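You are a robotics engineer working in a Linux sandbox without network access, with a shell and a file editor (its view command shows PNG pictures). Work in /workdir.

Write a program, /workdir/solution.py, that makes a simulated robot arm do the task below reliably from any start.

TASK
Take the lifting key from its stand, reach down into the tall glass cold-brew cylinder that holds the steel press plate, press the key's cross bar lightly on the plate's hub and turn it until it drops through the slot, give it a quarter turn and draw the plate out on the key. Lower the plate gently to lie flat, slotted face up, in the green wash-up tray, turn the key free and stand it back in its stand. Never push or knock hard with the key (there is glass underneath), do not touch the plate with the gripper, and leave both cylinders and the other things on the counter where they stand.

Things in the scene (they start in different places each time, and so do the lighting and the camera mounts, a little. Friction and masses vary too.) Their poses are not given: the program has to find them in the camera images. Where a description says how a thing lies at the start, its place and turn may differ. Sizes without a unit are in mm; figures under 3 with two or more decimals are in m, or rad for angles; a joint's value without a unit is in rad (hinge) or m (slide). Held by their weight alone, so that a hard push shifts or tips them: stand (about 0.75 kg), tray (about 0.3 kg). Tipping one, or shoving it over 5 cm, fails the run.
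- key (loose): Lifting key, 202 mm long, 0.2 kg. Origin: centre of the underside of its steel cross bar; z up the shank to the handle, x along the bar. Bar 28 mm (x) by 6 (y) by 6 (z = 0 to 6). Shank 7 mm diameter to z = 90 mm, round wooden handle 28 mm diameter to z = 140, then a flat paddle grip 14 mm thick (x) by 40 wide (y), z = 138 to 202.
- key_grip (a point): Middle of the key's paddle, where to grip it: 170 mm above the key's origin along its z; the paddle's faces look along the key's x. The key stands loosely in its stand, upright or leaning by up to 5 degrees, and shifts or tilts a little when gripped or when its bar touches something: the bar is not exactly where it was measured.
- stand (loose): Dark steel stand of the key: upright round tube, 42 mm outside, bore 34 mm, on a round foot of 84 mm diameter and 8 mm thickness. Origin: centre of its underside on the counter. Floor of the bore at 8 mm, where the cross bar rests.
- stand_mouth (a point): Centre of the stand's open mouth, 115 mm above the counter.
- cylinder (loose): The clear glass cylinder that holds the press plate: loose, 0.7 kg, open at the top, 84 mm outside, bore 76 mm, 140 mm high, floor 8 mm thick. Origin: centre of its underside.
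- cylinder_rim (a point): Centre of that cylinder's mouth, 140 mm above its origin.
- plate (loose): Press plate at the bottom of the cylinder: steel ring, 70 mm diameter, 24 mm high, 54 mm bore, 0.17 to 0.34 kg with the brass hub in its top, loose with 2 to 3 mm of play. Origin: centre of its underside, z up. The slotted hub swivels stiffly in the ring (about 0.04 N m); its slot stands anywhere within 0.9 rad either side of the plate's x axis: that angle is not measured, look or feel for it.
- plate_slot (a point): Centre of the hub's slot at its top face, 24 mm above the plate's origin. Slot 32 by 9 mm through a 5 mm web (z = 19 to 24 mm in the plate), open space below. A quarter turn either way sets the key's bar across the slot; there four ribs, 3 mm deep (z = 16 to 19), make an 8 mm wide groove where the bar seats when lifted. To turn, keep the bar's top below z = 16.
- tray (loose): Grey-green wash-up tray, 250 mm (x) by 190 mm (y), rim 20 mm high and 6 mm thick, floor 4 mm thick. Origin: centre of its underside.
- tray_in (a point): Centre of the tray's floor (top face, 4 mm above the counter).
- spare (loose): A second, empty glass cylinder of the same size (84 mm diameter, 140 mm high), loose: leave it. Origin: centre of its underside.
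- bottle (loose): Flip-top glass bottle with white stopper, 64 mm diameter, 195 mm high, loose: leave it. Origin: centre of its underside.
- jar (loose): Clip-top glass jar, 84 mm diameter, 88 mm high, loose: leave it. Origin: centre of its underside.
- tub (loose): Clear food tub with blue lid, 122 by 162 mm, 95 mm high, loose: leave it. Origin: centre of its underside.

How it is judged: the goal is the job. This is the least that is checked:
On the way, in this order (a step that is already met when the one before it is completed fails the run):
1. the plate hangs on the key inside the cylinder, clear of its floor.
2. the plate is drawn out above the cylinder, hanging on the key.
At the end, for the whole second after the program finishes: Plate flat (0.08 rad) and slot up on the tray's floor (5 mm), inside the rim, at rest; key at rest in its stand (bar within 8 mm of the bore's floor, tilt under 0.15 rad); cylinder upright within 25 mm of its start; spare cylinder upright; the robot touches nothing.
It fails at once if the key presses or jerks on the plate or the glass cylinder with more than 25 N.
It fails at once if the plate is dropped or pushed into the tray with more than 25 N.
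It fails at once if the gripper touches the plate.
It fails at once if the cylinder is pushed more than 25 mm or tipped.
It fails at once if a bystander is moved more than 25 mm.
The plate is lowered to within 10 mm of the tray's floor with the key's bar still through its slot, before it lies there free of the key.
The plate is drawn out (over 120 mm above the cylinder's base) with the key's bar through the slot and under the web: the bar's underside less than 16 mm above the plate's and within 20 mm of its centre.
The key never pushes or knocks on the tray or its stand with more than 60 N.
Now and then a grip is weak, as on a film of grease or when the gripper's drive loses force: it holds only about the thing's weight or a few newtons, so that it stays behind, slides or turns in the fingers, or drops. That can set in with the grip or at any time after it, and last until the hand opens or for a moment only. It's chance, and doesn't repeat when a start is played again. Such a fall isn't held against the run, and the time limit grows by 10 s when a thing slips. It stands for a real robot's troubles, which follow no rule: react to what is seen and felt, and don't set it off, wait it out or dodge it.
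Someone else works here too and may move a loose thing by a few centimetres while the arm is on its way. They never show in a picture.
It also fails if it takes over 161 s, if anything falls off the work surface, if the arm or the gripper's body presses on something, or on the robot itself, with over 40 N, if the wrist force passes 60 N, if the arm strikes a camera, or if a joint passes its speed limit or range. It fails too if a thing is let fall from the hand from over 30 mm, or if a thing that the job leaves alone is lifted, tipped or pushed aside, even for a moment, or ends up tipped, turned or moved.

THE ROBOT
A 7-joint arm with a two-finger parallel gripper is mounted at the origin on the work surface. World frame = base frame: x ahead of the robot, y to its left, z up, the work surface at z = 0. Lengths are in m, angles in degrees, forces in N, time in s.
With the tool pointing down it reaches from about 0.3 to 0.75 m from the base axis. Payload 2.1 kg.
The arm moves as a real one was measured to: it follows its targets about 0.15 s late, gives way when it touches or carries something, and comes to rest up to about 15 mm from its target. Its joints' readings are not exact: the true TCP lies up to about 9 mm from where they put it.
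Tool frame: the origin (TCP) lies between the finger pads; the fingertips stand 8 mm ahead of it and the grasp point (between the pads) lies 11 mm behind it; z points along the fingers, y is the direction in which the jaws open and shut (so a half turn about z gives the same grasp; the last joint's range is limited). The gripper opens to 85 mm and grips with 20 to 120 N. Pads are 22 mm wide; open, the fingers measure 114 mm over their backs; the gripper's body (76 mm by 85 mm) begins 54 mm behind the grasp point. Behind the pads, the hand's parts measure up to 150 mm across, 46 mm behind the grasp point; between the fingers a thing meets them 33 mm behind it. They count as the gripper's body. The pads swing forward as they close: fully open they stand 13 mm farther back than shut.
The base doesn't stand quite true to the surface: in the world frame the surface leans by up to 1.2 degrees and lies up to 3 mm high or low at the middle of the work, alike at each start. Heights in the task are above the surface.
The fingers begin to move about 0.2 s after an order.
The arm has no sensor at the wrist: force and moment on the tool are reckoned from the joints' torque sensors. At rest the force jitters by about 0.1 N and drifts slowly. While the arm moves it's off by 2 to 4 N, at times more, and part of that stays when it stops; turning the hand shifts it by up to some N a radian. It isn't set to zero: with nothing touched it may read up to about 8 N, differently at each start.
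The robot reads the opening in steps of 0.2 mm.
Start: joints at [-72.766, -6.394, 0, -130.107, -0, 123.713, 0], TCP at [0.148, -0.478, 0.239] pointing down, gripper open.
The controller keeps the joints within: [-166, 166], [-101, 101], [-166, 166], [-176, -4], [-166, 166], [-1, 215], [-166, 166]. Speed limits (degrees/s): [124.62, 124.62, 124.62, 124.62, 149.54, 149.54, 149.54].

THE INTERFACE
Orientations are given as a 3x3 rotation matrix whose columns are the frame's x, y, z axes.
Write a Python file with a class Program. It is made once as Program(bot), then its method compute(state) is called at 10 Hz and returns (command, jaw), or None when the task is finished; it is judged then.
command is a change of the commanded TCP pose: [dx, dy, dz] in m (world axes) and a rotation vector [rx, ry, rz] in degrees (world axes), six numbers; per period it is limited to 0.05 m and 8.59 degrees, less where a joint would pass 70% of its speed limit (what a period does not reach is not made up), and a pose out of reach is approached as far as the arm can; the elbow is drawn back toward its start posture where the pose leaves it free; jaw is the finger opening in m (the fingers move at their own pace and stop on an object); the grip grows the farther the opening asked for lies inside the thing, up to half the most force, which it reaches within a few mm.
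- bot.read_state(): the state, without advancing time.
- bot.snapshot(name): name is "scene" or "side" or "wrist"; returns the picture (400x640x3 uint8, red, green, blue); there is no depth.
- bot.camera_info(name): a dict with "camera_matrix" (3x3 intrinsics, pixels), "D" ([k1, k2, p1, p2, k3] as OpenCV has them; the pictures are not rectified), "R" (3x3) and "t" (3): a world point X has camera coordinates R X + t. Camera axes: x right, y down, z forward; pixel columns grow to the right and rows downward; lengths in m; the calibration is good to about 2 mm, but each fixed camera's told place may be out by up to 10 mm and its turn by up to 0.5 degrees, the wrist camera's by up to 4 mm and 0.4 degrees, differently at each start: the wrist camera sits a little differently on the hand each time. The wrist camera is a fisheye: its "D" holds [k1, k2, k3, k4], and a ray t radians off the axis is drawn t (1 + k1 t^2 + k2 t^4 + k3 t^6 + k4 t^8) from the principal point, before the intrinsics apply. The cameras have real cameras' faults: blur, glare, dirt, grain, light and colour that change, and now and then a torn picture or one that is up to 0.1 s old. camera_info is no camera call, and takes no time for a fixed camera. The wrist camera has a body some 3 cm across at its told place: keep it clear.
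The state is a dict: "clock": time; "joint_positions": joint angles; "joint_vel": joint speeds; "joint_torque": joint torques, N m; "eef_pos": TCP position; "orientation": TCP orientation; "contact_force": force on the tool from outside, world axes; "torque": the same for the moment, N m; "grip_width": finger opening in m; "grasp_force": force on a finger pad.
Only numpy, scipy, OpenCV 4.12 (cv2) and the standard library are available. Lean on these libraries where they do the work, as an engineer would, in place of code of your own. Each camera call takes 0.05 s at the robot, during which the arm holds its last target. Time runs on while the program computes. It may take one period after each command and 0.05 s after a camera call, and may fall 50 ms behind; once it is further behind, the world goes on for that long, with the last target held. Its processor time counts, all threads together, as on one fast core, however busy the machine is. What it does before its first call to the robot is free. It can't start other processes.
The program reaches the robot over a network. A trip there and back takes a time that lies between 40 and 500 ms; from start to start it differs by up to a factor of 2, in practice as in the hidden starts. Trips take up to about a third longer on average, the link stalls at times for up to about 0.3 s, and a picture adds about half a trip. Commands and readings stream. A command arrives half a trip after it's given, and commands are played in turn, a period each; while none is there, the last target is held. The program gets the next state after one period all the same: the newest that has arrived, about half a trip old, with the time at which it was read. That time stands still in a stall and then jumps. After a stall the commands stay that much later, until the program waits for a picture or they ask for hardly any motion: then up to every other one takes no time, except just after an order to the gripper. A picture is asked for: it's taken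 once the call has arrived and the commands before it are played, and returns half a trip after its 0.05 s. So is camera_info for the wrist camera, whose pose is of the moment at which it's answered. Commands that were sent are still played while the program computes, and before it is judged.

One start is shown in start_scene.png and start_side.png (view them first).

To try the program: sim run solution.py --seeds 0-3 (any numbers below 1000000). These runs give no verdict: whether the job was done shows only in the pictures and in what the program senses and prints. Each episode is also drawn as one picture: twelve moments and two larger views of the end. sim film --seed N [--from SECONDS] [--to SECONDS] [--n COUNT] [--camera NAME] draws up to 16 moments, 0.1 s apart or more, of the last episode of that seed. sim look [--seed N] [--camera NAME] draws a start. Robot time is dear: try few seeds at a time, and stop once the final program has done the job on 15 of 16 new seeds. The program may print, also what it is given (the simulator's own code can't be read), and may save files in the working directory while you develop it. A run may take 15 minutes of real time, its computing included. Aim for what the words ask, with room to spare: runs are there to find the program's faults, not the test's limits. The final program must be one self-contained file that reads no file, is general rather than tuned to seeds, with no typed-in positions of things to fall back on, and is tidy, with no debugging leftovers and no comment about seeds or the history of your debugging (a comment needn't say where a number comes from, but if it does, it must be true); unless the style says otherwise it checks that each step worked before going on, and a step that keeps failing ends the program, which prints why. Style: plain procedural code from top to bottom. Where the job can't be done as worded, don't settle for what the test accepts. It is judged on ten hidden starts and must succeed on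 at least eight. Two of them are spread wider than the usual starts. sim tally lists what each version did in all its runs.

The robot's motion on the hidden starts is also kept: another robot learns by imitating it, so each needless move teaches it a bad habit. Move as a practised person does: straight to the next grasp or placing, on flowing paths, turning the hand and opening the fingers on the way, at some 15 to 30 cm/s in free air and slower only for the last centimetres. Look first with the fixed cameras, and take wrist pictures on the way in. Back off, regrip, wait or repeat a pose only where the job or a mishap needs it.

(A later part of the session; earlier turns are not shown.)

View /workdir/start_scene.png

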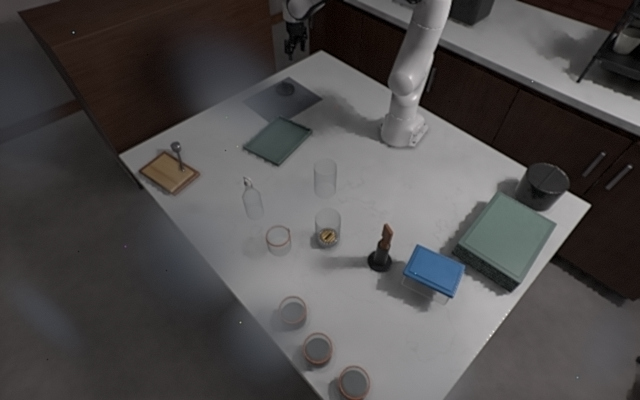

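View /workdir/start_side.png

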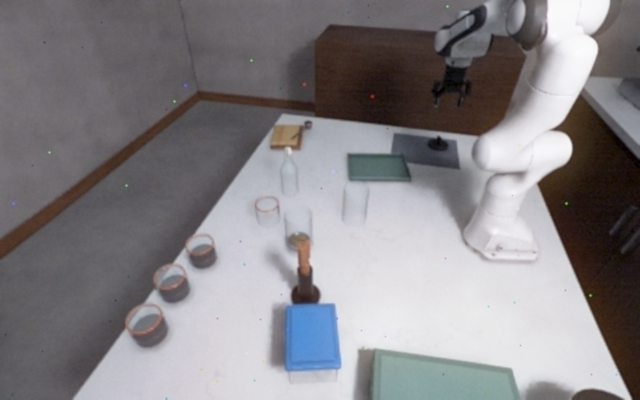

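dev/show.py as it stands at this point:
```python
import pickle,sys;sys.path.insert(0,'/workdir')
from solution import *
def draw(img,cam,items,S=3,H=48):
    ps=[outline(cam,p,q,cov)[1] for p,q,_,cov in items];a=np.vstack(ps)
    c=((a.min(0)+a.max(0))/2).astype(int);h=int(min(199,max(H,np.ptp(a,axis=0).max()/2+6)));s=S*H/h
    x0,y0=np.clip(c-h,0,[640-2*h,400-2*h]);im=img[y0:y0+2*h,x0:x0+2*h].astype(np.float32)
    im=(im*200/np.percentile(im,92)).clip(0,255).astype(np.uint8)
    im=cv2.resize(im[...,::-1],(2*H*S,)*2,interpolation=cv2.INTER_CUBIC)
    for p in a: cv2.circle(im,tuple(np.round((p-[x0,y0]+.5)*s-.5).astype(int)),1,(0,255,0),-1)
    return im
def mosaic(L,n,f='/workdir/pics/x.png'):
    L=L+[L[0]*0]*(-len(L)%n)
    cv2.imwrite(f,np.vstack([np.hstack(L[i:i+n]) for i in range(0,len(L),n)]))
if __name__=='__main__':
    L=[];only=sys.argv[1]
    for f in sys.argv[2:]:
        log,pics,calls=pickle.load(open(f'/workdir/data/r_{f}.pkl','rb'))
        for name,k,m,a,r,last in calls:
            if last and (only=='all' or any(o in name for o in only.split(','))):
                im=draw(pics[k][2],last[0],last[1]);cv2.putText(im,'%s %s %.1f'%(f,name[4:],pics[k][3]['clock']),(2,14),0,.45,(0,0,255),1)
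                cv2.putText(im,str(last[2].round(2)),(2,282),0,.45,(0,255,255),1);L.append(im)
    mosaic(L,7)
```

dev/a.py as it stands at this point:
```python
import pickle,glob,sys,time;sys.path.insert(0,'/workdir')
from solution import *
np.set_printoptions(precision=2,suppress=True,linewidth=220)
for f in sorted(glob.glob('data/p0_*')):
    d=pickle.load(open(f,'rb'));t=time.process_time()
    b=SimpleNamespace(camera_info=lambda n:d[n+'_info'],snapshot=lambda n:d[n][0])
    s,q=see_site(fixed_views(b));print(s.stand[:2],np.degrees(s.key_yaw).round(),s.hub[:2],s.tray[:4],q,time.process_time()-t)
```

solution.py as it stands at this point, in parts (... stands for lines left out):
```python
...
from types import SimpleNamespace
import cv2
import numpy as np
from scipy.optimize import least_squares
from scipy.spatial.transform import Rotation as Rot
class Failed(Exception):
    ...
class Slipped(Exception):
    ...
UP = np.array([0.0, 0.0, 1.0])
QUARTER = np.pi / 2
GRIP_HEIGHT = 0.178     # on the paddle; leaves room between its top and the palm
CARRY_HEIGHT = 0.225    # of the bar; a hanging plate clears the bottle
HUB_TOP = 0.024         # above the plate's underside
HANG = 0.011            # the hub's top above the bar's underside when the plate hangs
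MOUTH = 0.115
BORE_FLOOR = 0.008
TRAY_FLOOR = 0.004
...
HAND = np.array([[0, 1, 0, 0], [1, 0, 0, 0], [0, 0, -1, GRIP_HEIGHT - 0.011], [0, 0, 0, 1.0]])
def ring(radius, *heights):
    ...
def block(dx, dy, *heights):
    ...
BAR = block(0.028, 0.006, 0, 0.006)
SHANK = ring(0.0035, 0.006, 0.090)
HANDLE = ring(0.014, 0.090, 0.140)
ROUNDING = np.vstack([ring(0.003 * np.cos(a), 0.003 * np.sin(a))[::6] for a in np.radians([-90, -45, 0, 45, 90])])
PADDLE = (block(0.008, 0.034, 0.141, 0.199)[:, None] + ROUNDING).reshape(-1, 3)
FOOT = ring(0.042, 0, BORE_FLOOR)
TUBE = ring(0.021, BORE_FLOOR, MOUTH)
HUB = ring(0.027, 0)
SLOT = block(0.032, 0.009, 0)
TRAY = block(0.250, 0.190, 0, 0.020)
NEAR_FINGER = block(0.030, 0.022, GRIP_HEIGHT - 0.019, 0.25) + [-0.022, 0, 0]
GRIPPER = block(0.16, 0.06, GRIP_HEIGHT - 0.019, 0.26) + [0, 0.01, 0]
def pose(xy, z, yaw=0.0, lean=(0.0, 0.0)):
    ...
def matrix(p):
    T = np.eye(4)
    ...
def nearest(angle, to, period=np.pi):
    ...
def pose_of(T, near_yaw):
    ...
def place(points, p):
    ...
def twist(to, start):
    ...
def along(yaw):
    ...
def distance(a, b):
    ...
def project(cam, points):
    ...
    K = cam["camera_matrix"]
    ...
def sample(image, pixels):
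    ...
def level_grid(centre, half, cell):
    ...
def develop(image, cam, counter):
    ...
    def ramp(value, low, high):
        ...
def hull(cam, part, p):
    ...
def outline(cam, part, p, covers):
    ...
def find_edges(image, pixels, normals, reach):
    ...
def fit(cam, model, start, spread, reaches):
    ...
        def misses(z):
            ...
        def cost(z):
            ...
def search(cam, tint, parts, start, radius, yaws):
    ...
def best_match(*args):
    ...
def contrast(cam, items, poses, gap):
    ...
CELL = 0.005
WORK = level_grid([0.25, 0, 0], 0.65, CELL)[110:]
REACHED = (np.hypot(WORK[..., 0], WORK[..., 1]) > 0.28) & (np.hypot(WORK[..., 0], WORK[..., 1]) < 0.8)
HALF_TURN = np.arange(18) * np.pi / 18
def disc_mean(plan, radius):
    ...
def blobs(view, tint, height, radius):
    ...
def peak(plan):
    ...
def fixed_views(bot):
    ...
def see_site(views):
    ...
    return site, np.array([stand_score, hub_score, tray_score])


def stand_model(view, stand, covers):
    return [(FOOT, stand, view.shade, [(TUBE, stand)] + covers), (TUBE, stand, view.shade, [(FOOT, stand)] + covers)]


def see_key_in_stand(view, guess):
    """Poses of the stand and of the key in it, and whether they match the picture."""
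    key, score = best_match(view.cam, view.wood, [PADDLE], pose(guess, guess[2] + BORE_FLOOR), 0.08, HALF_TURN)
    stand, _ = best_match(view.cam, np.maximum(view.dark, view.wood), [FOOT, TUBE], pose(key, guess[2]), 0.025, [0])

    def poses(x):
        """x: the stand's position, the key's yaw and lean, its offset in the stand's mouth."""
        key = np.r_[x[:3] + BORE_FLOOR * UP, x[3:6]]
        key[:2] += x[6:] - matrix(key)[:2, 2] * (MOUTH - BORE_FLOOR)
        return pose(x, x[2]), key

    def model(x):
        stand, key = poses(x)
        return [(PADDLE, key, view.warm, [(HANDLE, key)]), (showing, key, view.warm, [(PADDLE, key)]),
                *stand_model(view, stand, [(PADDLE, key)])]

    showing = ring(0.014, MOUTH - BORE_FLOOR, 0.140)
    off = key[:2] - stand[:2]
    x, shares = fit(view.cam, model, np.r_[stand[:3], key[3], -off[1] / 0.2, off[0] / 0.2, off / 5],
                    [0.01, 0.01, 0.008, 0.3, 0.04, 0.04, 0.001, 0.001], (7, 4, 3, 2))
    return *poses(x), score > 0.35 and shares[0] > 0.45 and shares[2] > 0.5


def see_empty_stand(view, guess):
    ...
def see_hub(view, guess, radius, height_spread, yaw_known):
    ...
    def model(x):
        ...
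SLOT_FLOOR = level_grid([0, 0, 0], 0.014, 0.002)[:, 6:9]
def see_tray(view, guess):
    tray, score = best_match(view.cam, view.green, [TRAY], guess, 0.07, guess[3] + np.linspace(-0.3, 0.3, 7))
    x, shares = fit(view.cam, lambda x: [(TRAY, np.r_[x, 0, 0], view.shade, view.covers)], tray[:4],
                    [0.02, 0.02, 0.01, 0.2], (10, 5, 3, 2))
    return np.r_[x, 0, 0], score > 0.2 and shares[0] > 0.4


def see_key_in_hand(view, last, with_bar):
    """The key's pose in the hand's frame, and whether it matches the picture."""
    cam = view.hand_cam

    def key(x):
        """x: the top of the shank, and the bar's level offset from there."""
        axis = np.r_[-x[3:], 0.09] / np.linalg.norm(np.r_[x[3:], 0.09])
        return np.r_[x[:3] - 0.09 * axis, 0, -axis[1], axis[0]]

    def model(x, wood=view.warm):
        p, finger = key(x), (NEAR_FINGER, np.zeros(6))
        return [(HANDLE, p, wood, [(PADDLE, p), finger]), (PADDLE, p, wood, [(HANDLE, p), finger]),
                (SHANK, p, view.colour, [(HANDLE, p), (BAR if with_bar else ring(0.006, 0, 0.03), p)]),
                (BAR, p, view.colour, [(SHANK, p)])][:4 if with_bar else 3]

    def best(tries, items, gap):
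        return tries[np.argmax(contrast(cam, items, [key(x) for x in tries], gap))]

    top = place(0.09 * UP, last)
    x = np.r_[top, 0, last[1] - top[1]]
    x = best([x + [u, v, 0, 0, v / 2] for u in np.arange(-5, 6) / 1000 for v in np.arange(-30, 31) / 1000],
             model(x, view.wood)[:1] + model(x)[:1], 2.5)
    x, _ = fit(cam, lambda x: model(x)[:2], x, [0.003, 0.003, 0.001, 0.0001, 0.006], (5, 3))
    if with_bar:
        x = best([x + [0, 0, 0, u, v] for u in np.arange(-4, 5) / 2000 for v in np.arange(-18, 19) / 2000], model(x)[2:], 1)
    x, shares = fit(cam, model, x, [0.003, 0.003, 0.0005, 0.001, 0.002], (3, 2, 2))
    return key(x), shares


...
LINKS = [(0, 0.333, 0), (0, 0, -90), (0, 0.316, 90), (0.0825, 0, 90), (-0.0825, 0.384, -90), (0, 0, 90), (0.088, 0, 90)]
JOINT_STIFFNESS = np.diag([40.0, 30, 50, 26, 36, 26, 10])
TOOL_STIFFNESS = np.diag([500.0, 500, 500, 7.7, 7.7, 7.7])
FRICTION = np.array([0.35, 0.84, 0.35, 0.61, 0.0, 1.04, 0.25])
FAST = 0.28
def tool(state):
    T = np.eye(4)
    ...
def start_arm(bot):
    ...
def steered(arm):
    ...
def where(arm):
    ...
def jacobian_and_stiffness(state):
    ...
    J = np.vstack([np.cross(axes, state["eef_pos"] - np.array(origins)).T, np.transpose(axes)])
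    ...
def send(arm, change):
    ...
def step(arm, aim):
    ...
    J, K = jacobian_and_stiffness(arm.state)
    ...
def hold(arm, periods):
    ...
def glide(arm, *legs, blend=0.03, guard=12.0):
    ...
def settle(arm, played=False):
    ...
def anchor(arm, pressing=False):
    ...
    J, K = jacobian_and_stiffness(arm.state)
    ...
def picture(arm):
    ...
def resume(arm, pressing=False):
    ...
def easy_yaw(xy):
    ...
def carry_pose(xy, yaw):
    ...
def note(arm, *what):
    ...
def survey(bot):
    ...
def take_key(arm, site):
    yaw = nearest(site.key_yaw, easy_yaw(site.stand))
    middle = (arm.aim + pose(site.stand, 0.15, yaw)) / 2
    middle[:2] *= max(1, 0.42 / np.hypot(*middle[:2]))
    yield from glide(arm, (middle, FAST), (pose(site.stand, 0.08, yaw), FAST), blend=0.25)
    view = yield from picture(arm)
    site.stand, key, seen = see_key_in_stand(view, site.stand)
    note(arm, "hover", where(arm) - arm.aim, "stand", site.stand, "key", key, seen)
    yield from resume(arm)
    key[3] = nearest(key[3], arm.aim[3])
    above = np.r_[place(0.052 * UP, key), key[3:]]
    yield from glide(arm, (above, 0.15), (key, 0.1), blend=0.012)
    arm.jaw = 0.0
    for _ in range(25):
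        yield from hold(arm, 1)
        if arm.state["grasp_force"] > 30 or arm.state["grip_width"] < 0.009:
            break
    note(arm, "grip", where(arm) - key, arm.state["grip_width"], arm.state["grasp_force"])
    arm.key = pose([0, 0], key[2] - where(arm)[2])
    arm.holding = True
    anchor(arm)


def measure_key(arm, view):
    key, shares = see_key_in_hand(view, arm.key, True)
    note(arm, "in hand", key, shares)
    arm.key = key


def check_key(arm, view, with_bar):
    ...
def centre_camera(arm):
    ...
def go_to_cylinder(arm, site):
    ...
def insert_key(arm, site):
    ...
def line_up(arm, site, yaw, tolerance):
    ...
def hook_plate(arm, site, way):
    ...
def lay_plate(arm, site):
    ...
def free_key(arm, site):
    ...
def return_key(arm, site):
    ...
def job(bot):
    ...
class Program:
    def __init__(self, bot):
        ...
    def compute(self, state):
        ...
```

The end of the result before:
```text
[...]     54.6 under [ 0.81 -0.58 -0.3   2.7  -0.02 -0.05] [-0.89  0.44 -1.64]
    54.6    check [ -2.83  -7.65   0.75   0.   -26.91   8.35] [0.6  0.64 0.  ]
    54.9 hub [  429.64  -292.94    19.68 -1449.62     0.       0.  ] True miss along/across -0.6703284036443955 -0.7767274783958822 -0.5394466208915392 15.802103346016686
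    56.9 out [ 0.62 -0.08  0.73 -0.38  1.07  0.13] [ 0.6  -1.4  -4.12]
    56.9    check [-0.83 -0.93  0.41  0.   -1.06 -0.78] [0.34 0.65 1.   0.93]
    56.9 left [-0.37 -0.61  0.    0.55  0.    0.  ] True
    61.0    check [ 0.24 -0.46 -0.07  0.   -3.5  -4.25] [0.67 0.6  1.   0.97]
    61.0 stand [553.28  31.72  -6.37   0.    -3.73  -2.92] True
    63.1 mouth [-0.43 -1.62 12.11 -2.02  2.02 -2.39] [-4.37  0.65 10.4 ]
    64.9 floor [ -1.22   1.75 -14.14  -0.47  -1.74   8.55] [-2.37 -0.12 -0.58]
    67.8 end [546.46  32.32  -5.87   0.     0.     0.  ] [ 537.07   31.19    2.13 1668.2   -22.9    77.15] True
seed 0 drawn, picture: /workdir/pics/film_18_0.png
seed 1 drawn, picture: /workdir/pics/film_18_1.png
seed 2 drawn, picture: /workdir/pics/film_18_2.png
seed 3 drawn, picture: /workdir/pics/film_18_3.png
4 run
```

```bash
cd /workdir; python3 dev/show.py stand,tray 10193 10191 10189 10188; cp pics/x.png pics/y.png; python3 dev/show.py hub 10193 10191 10189; cp pics/x.png pics/z.png;  python3 dev/show.py hand 10188 10189
```

View /workdir/pics/y.png

View /workdir/pics/z.png

View /workdir/pics/x.png

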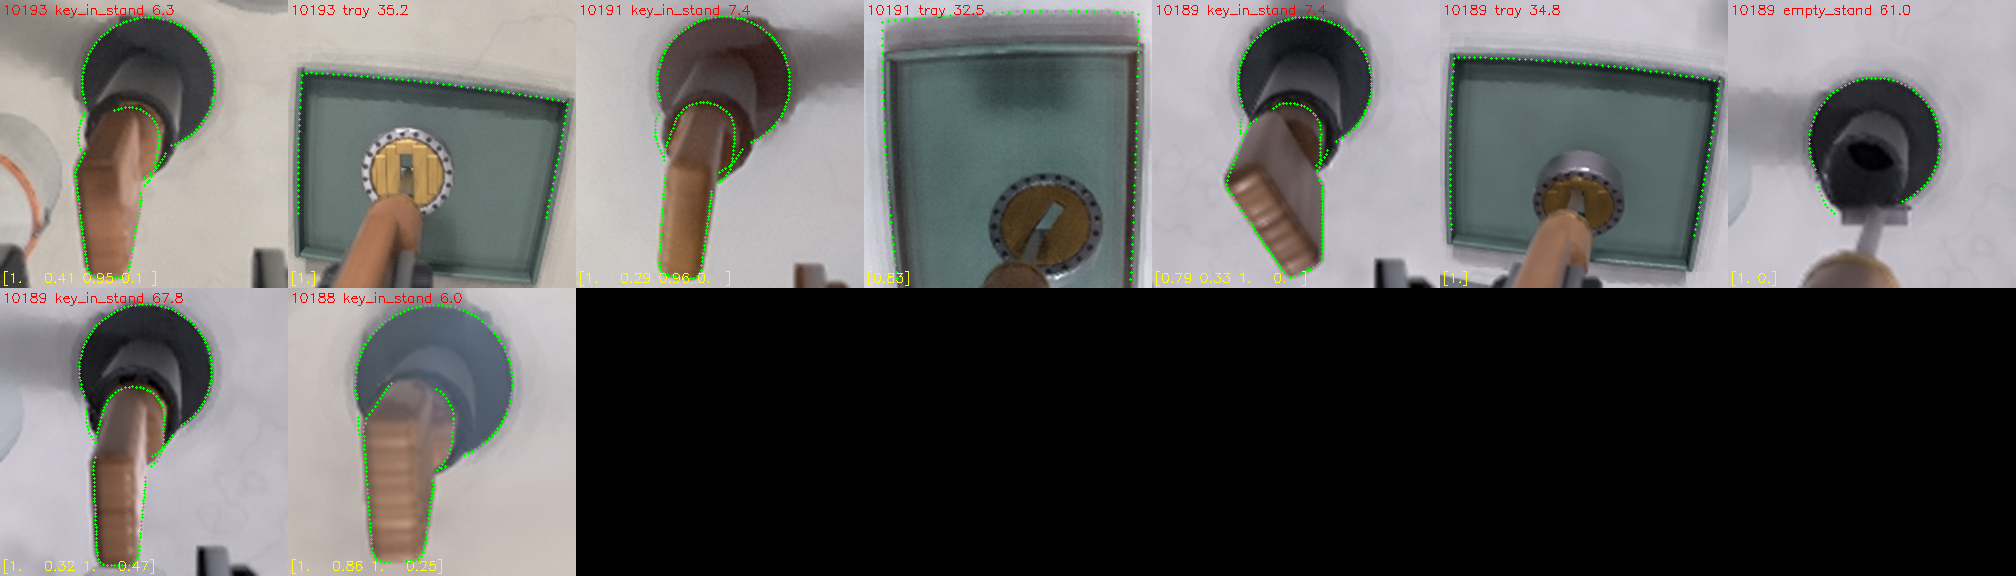

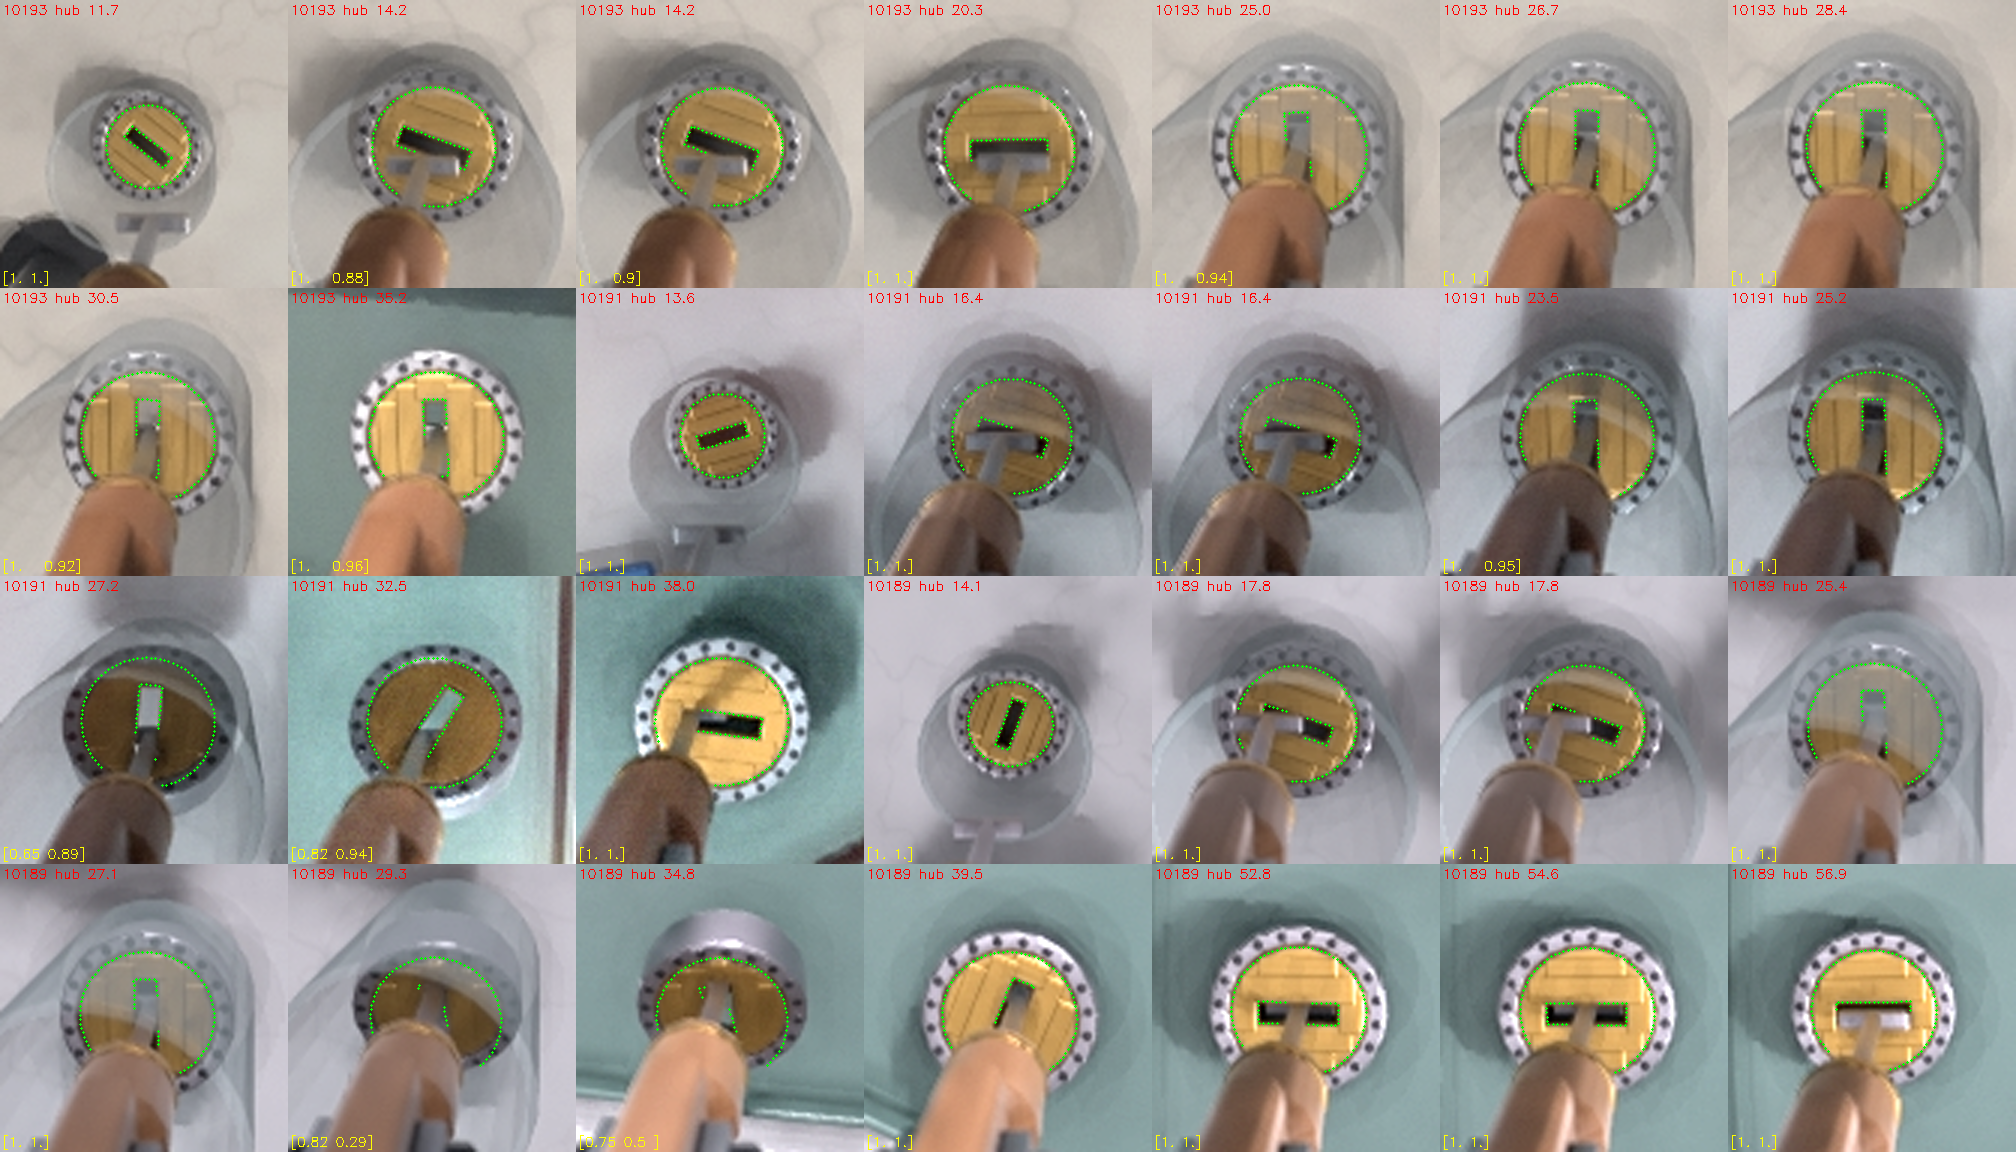

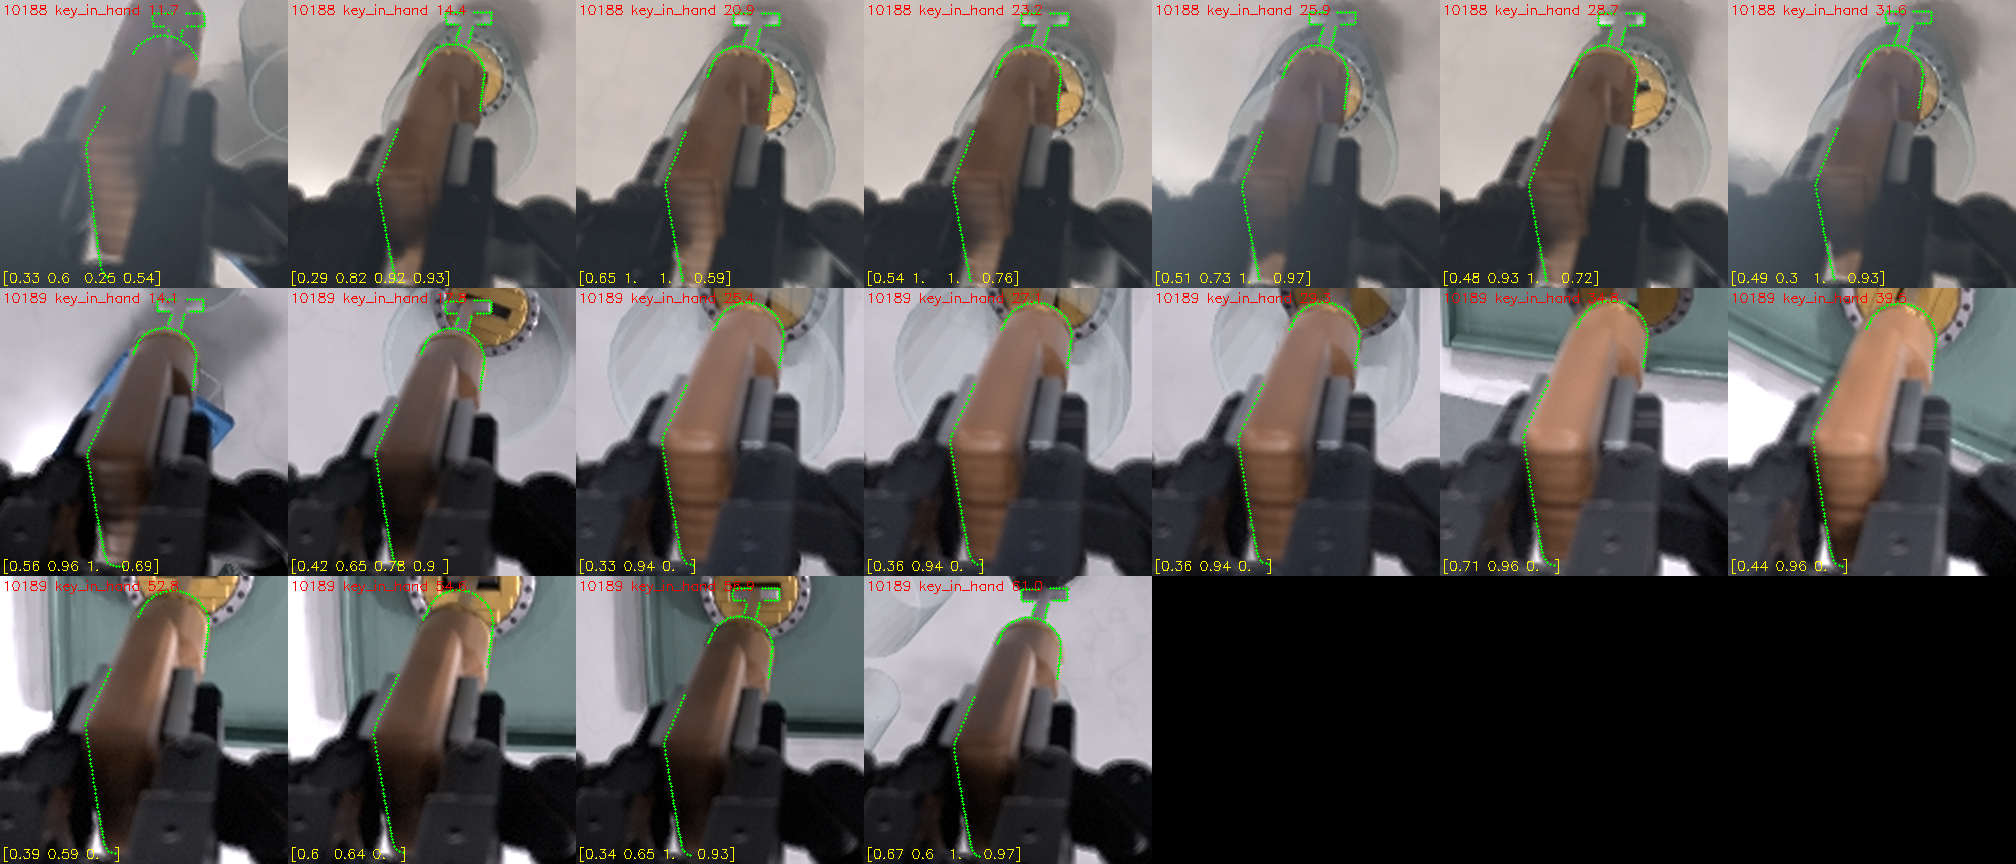

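```bash
cd /workdir; cat > dev/tr.py <<'E'
import pickle,sys;sys.path.insert(0,'/workdir')
from solution import *
np.set_printoptions(precision=2,suppress=True,linewidth=220,sign=' ',floatmode='fixed')
f,a,b=sys.argv[1],float(sys.argv[2]),float(sys.argv[3]);n=int(sys.argv[4]) if len(sys.argv)>4 else 1
log,pics,calls=pickle.load(open(f'/workdir/data/r_{f}.pkl','rb'));p0=None
for i,(s,r,aim,key,sent) in enumerate(log):
    if a<=s['clock']<=b and i%n==0:
        arm=SimpleNamespace(state=s,key=key,aim=aim);w=where(arm);c=pose_of(sent@steered(arm),aim[3])
        if p0 is None:p0=w;q0=s['joint_positions'];az=np.arctan2(w[1],w[0]);R=matrix(pose([0,0],0,-az))[:3,:3];print(q0,w)
        print('%.2f'%s['clock'],'aim',R@(aim-p0)[:3]*1e3,'cmd',R@(c-p0)[:3]*1e3,'is',R@(w-p0)[:3]*1e3,s['joint_positions']-q0,s['contact_force'][2:])
E
python3 dev/tr.py 10189 25.3 29.4; python3 dev/tr.py 10191 23.5 27.2
```

```text
[  34.01   17.09   -6.88 -108.74    0.16  124.30  108.52] [ 0.55  0.27  0.01 -2.99 -0.04  0.01]
25.66 aim [-0.20 -0.23  0.24] cmd [-0.41  4.53  5.69] is [ 0.00  0.00  0.00] [ 0.00  0.00  0.00  0.00  0.00  0.00  0.00] [-2.67]
25.76 aim [-0.48 -0.54  0.58] cmd [-1.96  4.64  6.92] is [-0.00  0.00 -0.00] [-0.00  0.00  0.00  0.00 -0.00 -0.00  0.00] [-2.55]
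25.82 aim [-0.68 -0.77  0.83] cmd [-2.16  4.59  7.15] is [-0.00 -0.00  0.00] [-0.00  0.00 -0.00  0.00 -0.00 -0.00  0.00] [-2.80]
25.98 aim [-0.68 -0.77  0.83] cmd [-2.16  4.59  7.15] is [ 0.00  0.00  0.00] [-0.00 -0.00  0.00  0.00  0.00  0.00  0.00] [-2.93]
26.03 aim [-0.68 -0.77  0.83] cmd [-2.16  4.59  7.15] is [ 0.00  0.00  0.00] [-0.00  0.00  0.00  0.00 -0.00  0.00  0.00] [-2.69]
26.18 aim [-0.68 -0.77  0.83] cmd [-2.16  4.59  7.15] is [ 0.01 -0.00  0.00] [-0.00  0.00  0.00  0.00 -0.00 -0.00  0.00] [-2.80]
26.27 aim [-0.68 -0.77  0.83] cmd [-2.16  4.59  7.15] is [ 0.00 -0.00  0.00] [-0.00  0.00  0.00  0.00 -0.00 -0.00  0.00] [-2.84]
27.37 aim [ 0.07 -0.38  1.85] cmd [-1.31  4.48  9.63] is [ 0.16 -0.38  0.12] [-0.80 -0.04  0.69  0.00 -0.00  0.00 -0.94] [-2.58]
27.46 aim [-0.05 -0.37  4.27] cmd [-1.36  4.46 12.07] is [ 0.16 -0.36  0.12] [-0.80 -0.04  0.69  0.00  0.00 -0.00 -0.94] [-3.05]
27.57 aim [-0.14 -0.37  6.75] cmd [-1.45  4.46 14.55] is [ 0.16 -0.36  0.13] [-0.80 -0.04  0.69  0.00 -0.00 -0.00 -0.94] [-3.07]
27.68 aim [-0.16 -0.37 11.76] cmd [-1.46  4.38 19.57] is [ 0.16 -0.36  0.12] [-0.80 -0.04  0.69  0.00 -0.00  0.00 -0.94] [-2.92]
27.77 aim [-0.16 -0.37 17.65] cmd [-1.48  4.27 25.48] is [ 0.16 -0.35  0.12] [-0.80 -0.04  0.69  0.00 -0.00  0.00 -0.94] [-3.15]
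27.86 aim [-0.16 -0.37 23.54] cmd [-1.50  4.17 31.39] is [ 0.16 -0.36  0.12] [-0.80 -0.04  0.69  0.00 -0.00 -0.00 -0.94] [-2.86]
27.97 aim [-0.16 -0.37 29.16] cmd [-1.52  4.06 37.02] is [ 0.15 -0.23  0.11] [-0.85 -0.04  0.74  0.00 -0.00  0.00 -0.94] [-2.67]
28.03 aim [-0.16 -0.37 31.33] cmd [-1.54  4.02 39.20] is [ 0.24 -0.03  0.21] [-0.92 -0.05  0.82  0.01 -0.00 -0.00 -0.94] [-3.28]
28.18 aim [-0.16 -0.37 31.33] cmd [-1.54  4.02 39.20] is [ 1.17  0.72  2.32] [-1.12 -0.07  1.07  0.32 -0.00 -0.31 -0.99] [-4.12]
28.26 aim [-0.16 -0.37 31.33] cmd [-1.54  4.02 39.20] is [ 1.76  0.99  3.54] [-1.25 -0.09  1.20  0.48 -0.00 -0.47 -1.04] [-5.17]
28.36 aim [-0.16 -0.37 31.33] cmd [-1.54  4.02 39.20] is [ 2.13  1.15  5.11] [-1.40 -0.14  1.34  0.67 -0.00 -0.70 -1.10] [-5.50]
28.48 aim [-0.16 -0.37 31.33] cmd [-1.54  4.02 39.20] is [ 1.85  1.43  9.53] [-1.56 -0.38  1.49  1.04 -0.00 -1.41 -1.11] [-6.78]
[  43.11    8.32   -2.17 -121.86   -0.25  129.86   32.02] [ 0.43  0.37  0.01 -1.41 -0.01 -0.00]
23.71 aim [ 0.76 -0.48 -0.09] cmd [ 0.78  5.55  2.29] is [ 0.00  0.00  0.00] [ 0.00  0.00  0.00  0.00  0.00  0.00  0.00] [-1.38]
23.80 aim [ 1.79 -1.14 -0.20] cmd [ 1.83  4.64  2.18] is [-0.00 -0.00 -0.00] [-0.00  0.00 -0.00 -0.00 -0.00  0.00  0.00] [-1.36]
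23.91 aim [ 2.81 -1.79 -0.31] cmd [ 2.85  3.99  2.06] is [ 0.00  0.00  0.00] [ 0.00 -0.00 -0.00  0.00 -0.00  0.00  0.00] [-1.38]
23.99 aim [ 3.57 -2.28 -0.40] cmd [ 3.62  3.51  1.98] is [ 0.00 -0.00 -0.00] [-0.00  0.00  0.00  0.00 -0.00  0.00  0.00] [-1.46]
24.11 aim [ 3.57 -2.28 -0.40] cmd [ 3.62  3.51  1.98] is [ 0.00  0.00  0.00] [ 0.00  0.00  0.00  0.00 -0.00  0.00  0.00] [-1.51]
24.19 aim [ 3.57 -2.28 -0.40] cmd [ 3.62  3.51  1.98] is [ 0.00  0.00  0.00] [ 0.00  0.00  0.00  0.00  0.00  0.00  0.00] [-1.37]
24.30 aim [ 3.57 -2.28 -0.40] cmd [ 3.62  3.51  1.98] is [ 0.06 -0.00  0.02] [ 0.00  0.01 -0.00  0.01 -0.00 -0.01  0.00] [-1.20]
24.41 aim [ 3.57 -2.28 -0.40] cmd [ 3.62  3.51  1.98] is [ 0.45 -0.25  0.06] [ 0.00  0.07 -0.03  0.11 -0.00 -0.05 -0.15] [-1.99]
25.43 aim [ 3.63 -2.28  1.18] cmd [ 2.13  3.59  8.14] is [ 3.68 -2.27 -0.47] [-0.06  0.61 -0.16  0.75 -0.00 -0.15 -1.25] [-1.78]
25.50 aim [ 3.56 -2.30  3.52] cmd [  2.02   3.65  10.48] is [ 3.69 -2.28 -0.46] [-0.06  0.60 -0.16  0.75 -0.00 -0.15 -1.25] [-1.91]
25.61 aim [ 3.52 -2.30  6.09] cmd [  1.97   3.72  13.05] is [ 3.69 -2.28 -0.46] [-0.06  0.60 -0.16  0.75 -0.00 -0.15 -1.25] [-1.70]
25.71 aim [ 3.51 -2.30 11.31] cmd [  1.97   3.76  18.27] is [ 3.69 -2.28 -0.46] [-0.06  0.60 -0.16  0.75  0.00 -0.15 -1.25] [-1.83]
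25.82 aim [ 3.51 -2.30 17.01] cmd [  1.96   3.81  23.97] is [ 3.69 -2.28 -0.46] [-0.06  0.60 -0.16  0.75 -0.00 -0.15 -1.25] [-1.78]
25.93 aim [ 3.51 -2.30 22.71] cmd [  1.96   3.86  29.67] is [ 3.69 -2.29 -0.46] [-0.06  0.60 -0.16  0.75 -0.00 -0.15 -1.25] [-1.80]
26.02 aim [ 3.51 -2.30 28.08] cmd [  1.96   3.90  35.03] is [ 3.96 -2.30 -0.26] [-0.07  0.60 -0.16  0.78  0.00 -0.16 -1.25] [-2.22]
26.12 aim [ 3.51 -2.30 30.11] cmd [  1.95   3.92  37.06] is [ 5.12 -2.29  0.72] [-0.07  0.60 -0.16  0.92 -0.00 -0.20 -1.24] [-2.96]
26.23 aim [ 3.51 -2.30 30.11] cmd [  1.95   3.92  37.06] is [ 5.84 -2.25  2.19] [-0.07  0.60 -0.16  1.15  0.01 -0.44 -1.19] [-5.35]
26.32 aim [ 3.51 -2.30 30.11] cmd [  1.95   3.92  37.06] is [ 5.73 -2.25  3.10] [-0.07  0.58 -0.16  1.30  0.01 -0.67 -1.14] [-5.84]
26.43 aim [ 3.51 -2.30 30.11] cmd [  1.95   3.92  37.06] is [ 5.68 -2.22  6.11] [-0.07  0.42 -0.16  1.59  0.01 -1.21 -1.10] [-6.31]
26.53 aim [ 3.51 -2.30 30.11] cmd [  1.95   3.92  37.06] is [ 5.64 -2.14 12.20] [-0.07 -0.02 -0.16  2.00  0.01 -2.10 -1.08] [-6.90]
```

```bash
cd /workdir; cat > dev/crop.py <<'E'
import pickle,sys;sys.path.insert(0,'/workdir')
from show import *
L=[]
for a in sys.argv[1:]:
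    f,t,x,y,h=a.split(',');x,y,h=int(x),int(y),int(h)
    log,pics,calls=pickle.load(open(f'/workdir/data/r_{f}.pkl','rb'))
    p=min([p for p in pics if p[0]=='pic'],key=lambda p:abs(p[3]['clock']-float(t)))
    im=p[2][max(y-h,0):y+h,max(x-h,0):x+h].astype(np.float32);im=(im*220/np.percentile(im,95)).clip(0,255).astype(np.uint8)
    L.append(cv2.resize(im[...,::-1],(600,600),interpolation=cv2.INTER_CUBIC))
mosaic(L,3)
E
python3 dev/crop.py 10188,11.7,290,230,80 10193,35.2,290,180,110 10189,34.8,290,180,110 10191,32.5,290,180,110 10189,61,300,180,45 10193,35.2,300,190,35
```

View /workdir/pics/x.png

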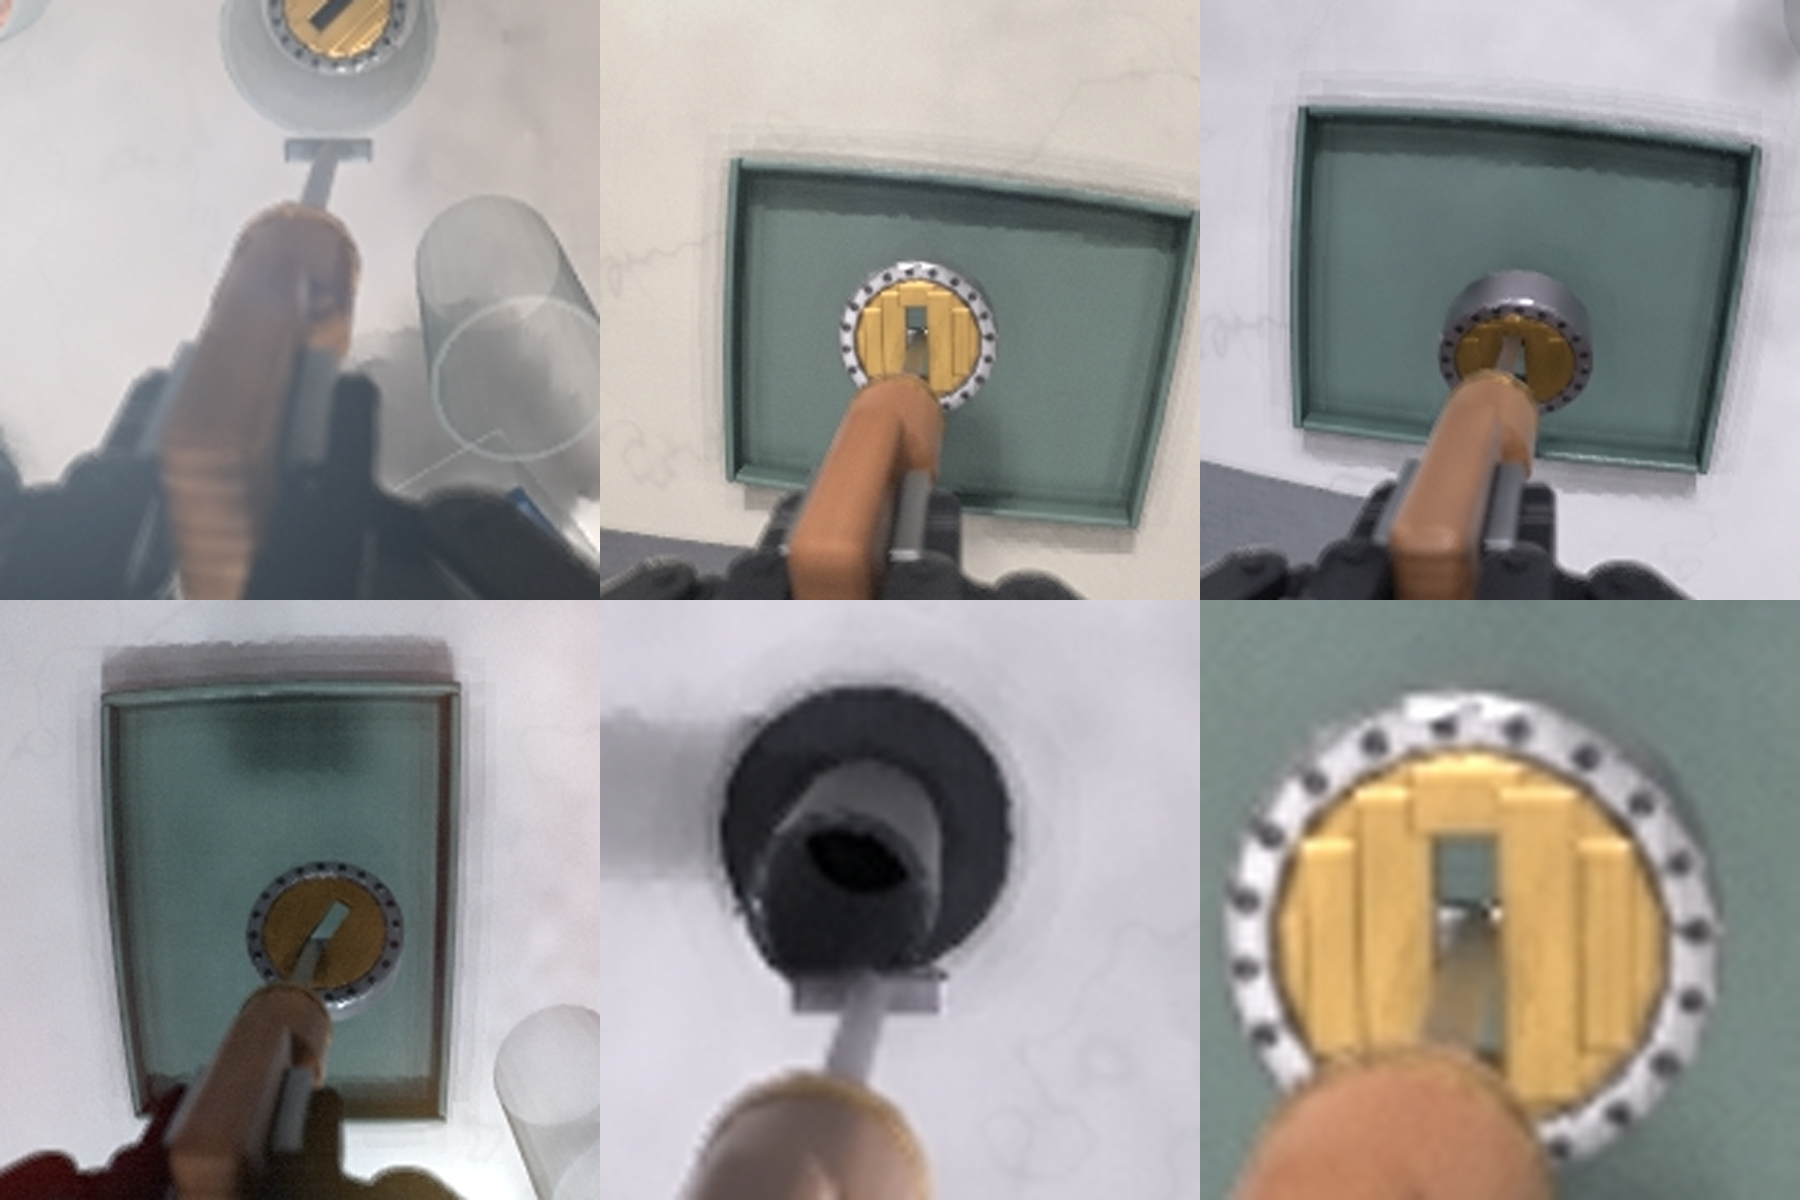

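```bash
cd /workdir; cat > dev/re.txt <<'E'
def views(f):
    log,pics,calls=pickle.load(open(f'/workdir/data/r_{f}.pkl','rb'))
    for name,k,m,a,r,last in calls:
        if not m: continue
        hand=m['hand'];v=develop(pics[k][2],m['cam'],level_grid(np.r_[hand[:2, 3] - 0.08 * hand[:2, 1], 0], 0.2, 0.01))
        for x in ('hand','hand_cam','covers'): setattr(v,x,m[x])
        v.raw=pics[k][2];v.t=pics[k][3]['clock']
        yield name,v,a,r
E
cat > dev/a.py <<'E'
from show import *
exec(open('/workdir/dev/re.txt').read())
np.set_printoptions(precision=2,suppress=True,linewidth=220)
for f in (10189,10188):
  for name,v,a,r in views(f):
    if name=='see_key_in_hand' and a[1] and r[1][3]>.65:
        key=r[0];fin=(NEAR_FINGER,np.zeros(6))
        def m(x): return [(ring(x[0],x[1],.14),key,v.colour,[(PADDLE,key),fin])]
        best=max([(contrast(v.hand_cam,m([R,z]),[key],.7)[0]/len(outline(v.hand_cam,*m([R,z])[0][:2],m([R,z])[0][3])[0]),R,z) for R in np.arange(.013,.0165,.00025) for z in np.arange(.084,.096,.001)])
        print(f,v.t,best)
for f in (10193,10191,10189):
  for name,v,a,r in views(f):
    if name=='see_key_in_hand' and a[1] and r[1][3]>.65 and f!=10189:
        key=r[0];fin=(NEAR_FINGER,np.zeros(6))
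        print(f,v.t,max([(contrast(v.hand_cam,m([R,z]),[key],.7)[0]/len(outline(v.hand_cam,*m([R,z])[0][:2],m([R,z])[0][3])[0]),R,z) for R in np.arange(.013,.0165,.00025) for z in np.arange(.084,.096,.001)]))
    if name=='see_tray':
        t,_=best_match(v.cam,v.green,[TRAY],a[0],.07,a[0][3]+np.linspace(-.3,.3,7))
        x,sh=fit(v.cam,lambda x:[(TRAY,np.r_[x,0,0],-v.grey,v.covers)],t[:4],[.02,.02,.01,.2],(5,4,3,2));print('tray',r[0][:3]*1e3,x[:3]*1e3,sh)
    if name=='see_key_in_stand':
        v.shade=-v.grey;print('stand',r[0][:3]*1e3,see_key_in_stand(v,*a)[0][:3]*1e3)
E
python3 dev/a.py
```

```text
10189 14.1417 (np.float64(0.3699999184444033), np.float64(0.015500000000000002), np.float64(0.09500000000000001))
10189 17.8167 (np.float64(0.35535116629167035), np.float64(0.014750000000000001), np.float64(0.09500000000000001))
10189 56.8833 (np.float64(0.3850446180863814), np.float64(0.014750000000000001), np.float64(0.09500000000000001))
10189 61.0417 (np.float64(0.452218017578125), np.float64(0.015000000000000001), np.float64(0.09400000000000001))
10188 14.4333 (np.float64(0.3911612151099033), np.float64(0.015000000000000001), np.float64(0.09500000000000001))
10188 23.2 (np.float64(0.40103617885656523), np.float64(0.014750000000000001), np.float64(0.09400000000000001))
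10188 25.95 (np.float64(0.38067063831147696), np.float64(0.015000000000000001), np.float64(0.09400000000000001))
10188 28.6917 (np.float64(0.3982202468379851), np.float64(0.015000000000000001), np.float64(0.09500000000000001))
10188 31.5583 (np.float64(0.3740524435943028), np.float64(0.014750000000000001), np.float64(0.09300000000000001))
stand [618.06 119.32  -3.28] [617.65 119.52  -2.88]
10193 11.7417 (np.float64(0.41595584788220996), np.float64(0.015000000000000001), np.float64(0.09300000000000001))
10193 14.1833 (np.float64(0.4462557253630265), np.float64(0.015000000000000001), np.float64(0.09400000000000001))
10193 20.275 (np.float64(0.417956917972888), np.float64(0.015250000000000001), np.float64(0.09500000000000001))
tray [ 477.95 -295.4   -17.33] [ 478.29 -293.98   -1.12] [0.98]
stand [579.62 206.89  -2.59] [576.66 204.08   1.45]
10191 13.5583 (np.float64(0.4221442426953997), np.float64(0.016), np.float64(0.09500000000000001))
10191 16.375 (np.float64(0.36612883068266366), np.float64(0.015250000000000001), np.float64(0.09500000000000001))
tray [ 449.36 -187.66  -11.09] [ 449.34 -187.44  -10.25] [0.89]
stand [546.71  37.16  -3.19] [546.46  36.26  -0.9 ]
tray [ 415.35 -282.8   -18.98] [ 416.07 -282.1    -2.88] [0.98]
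stand [546.46  32.32  -5.87] [545.85  32.54  -3.93]
```

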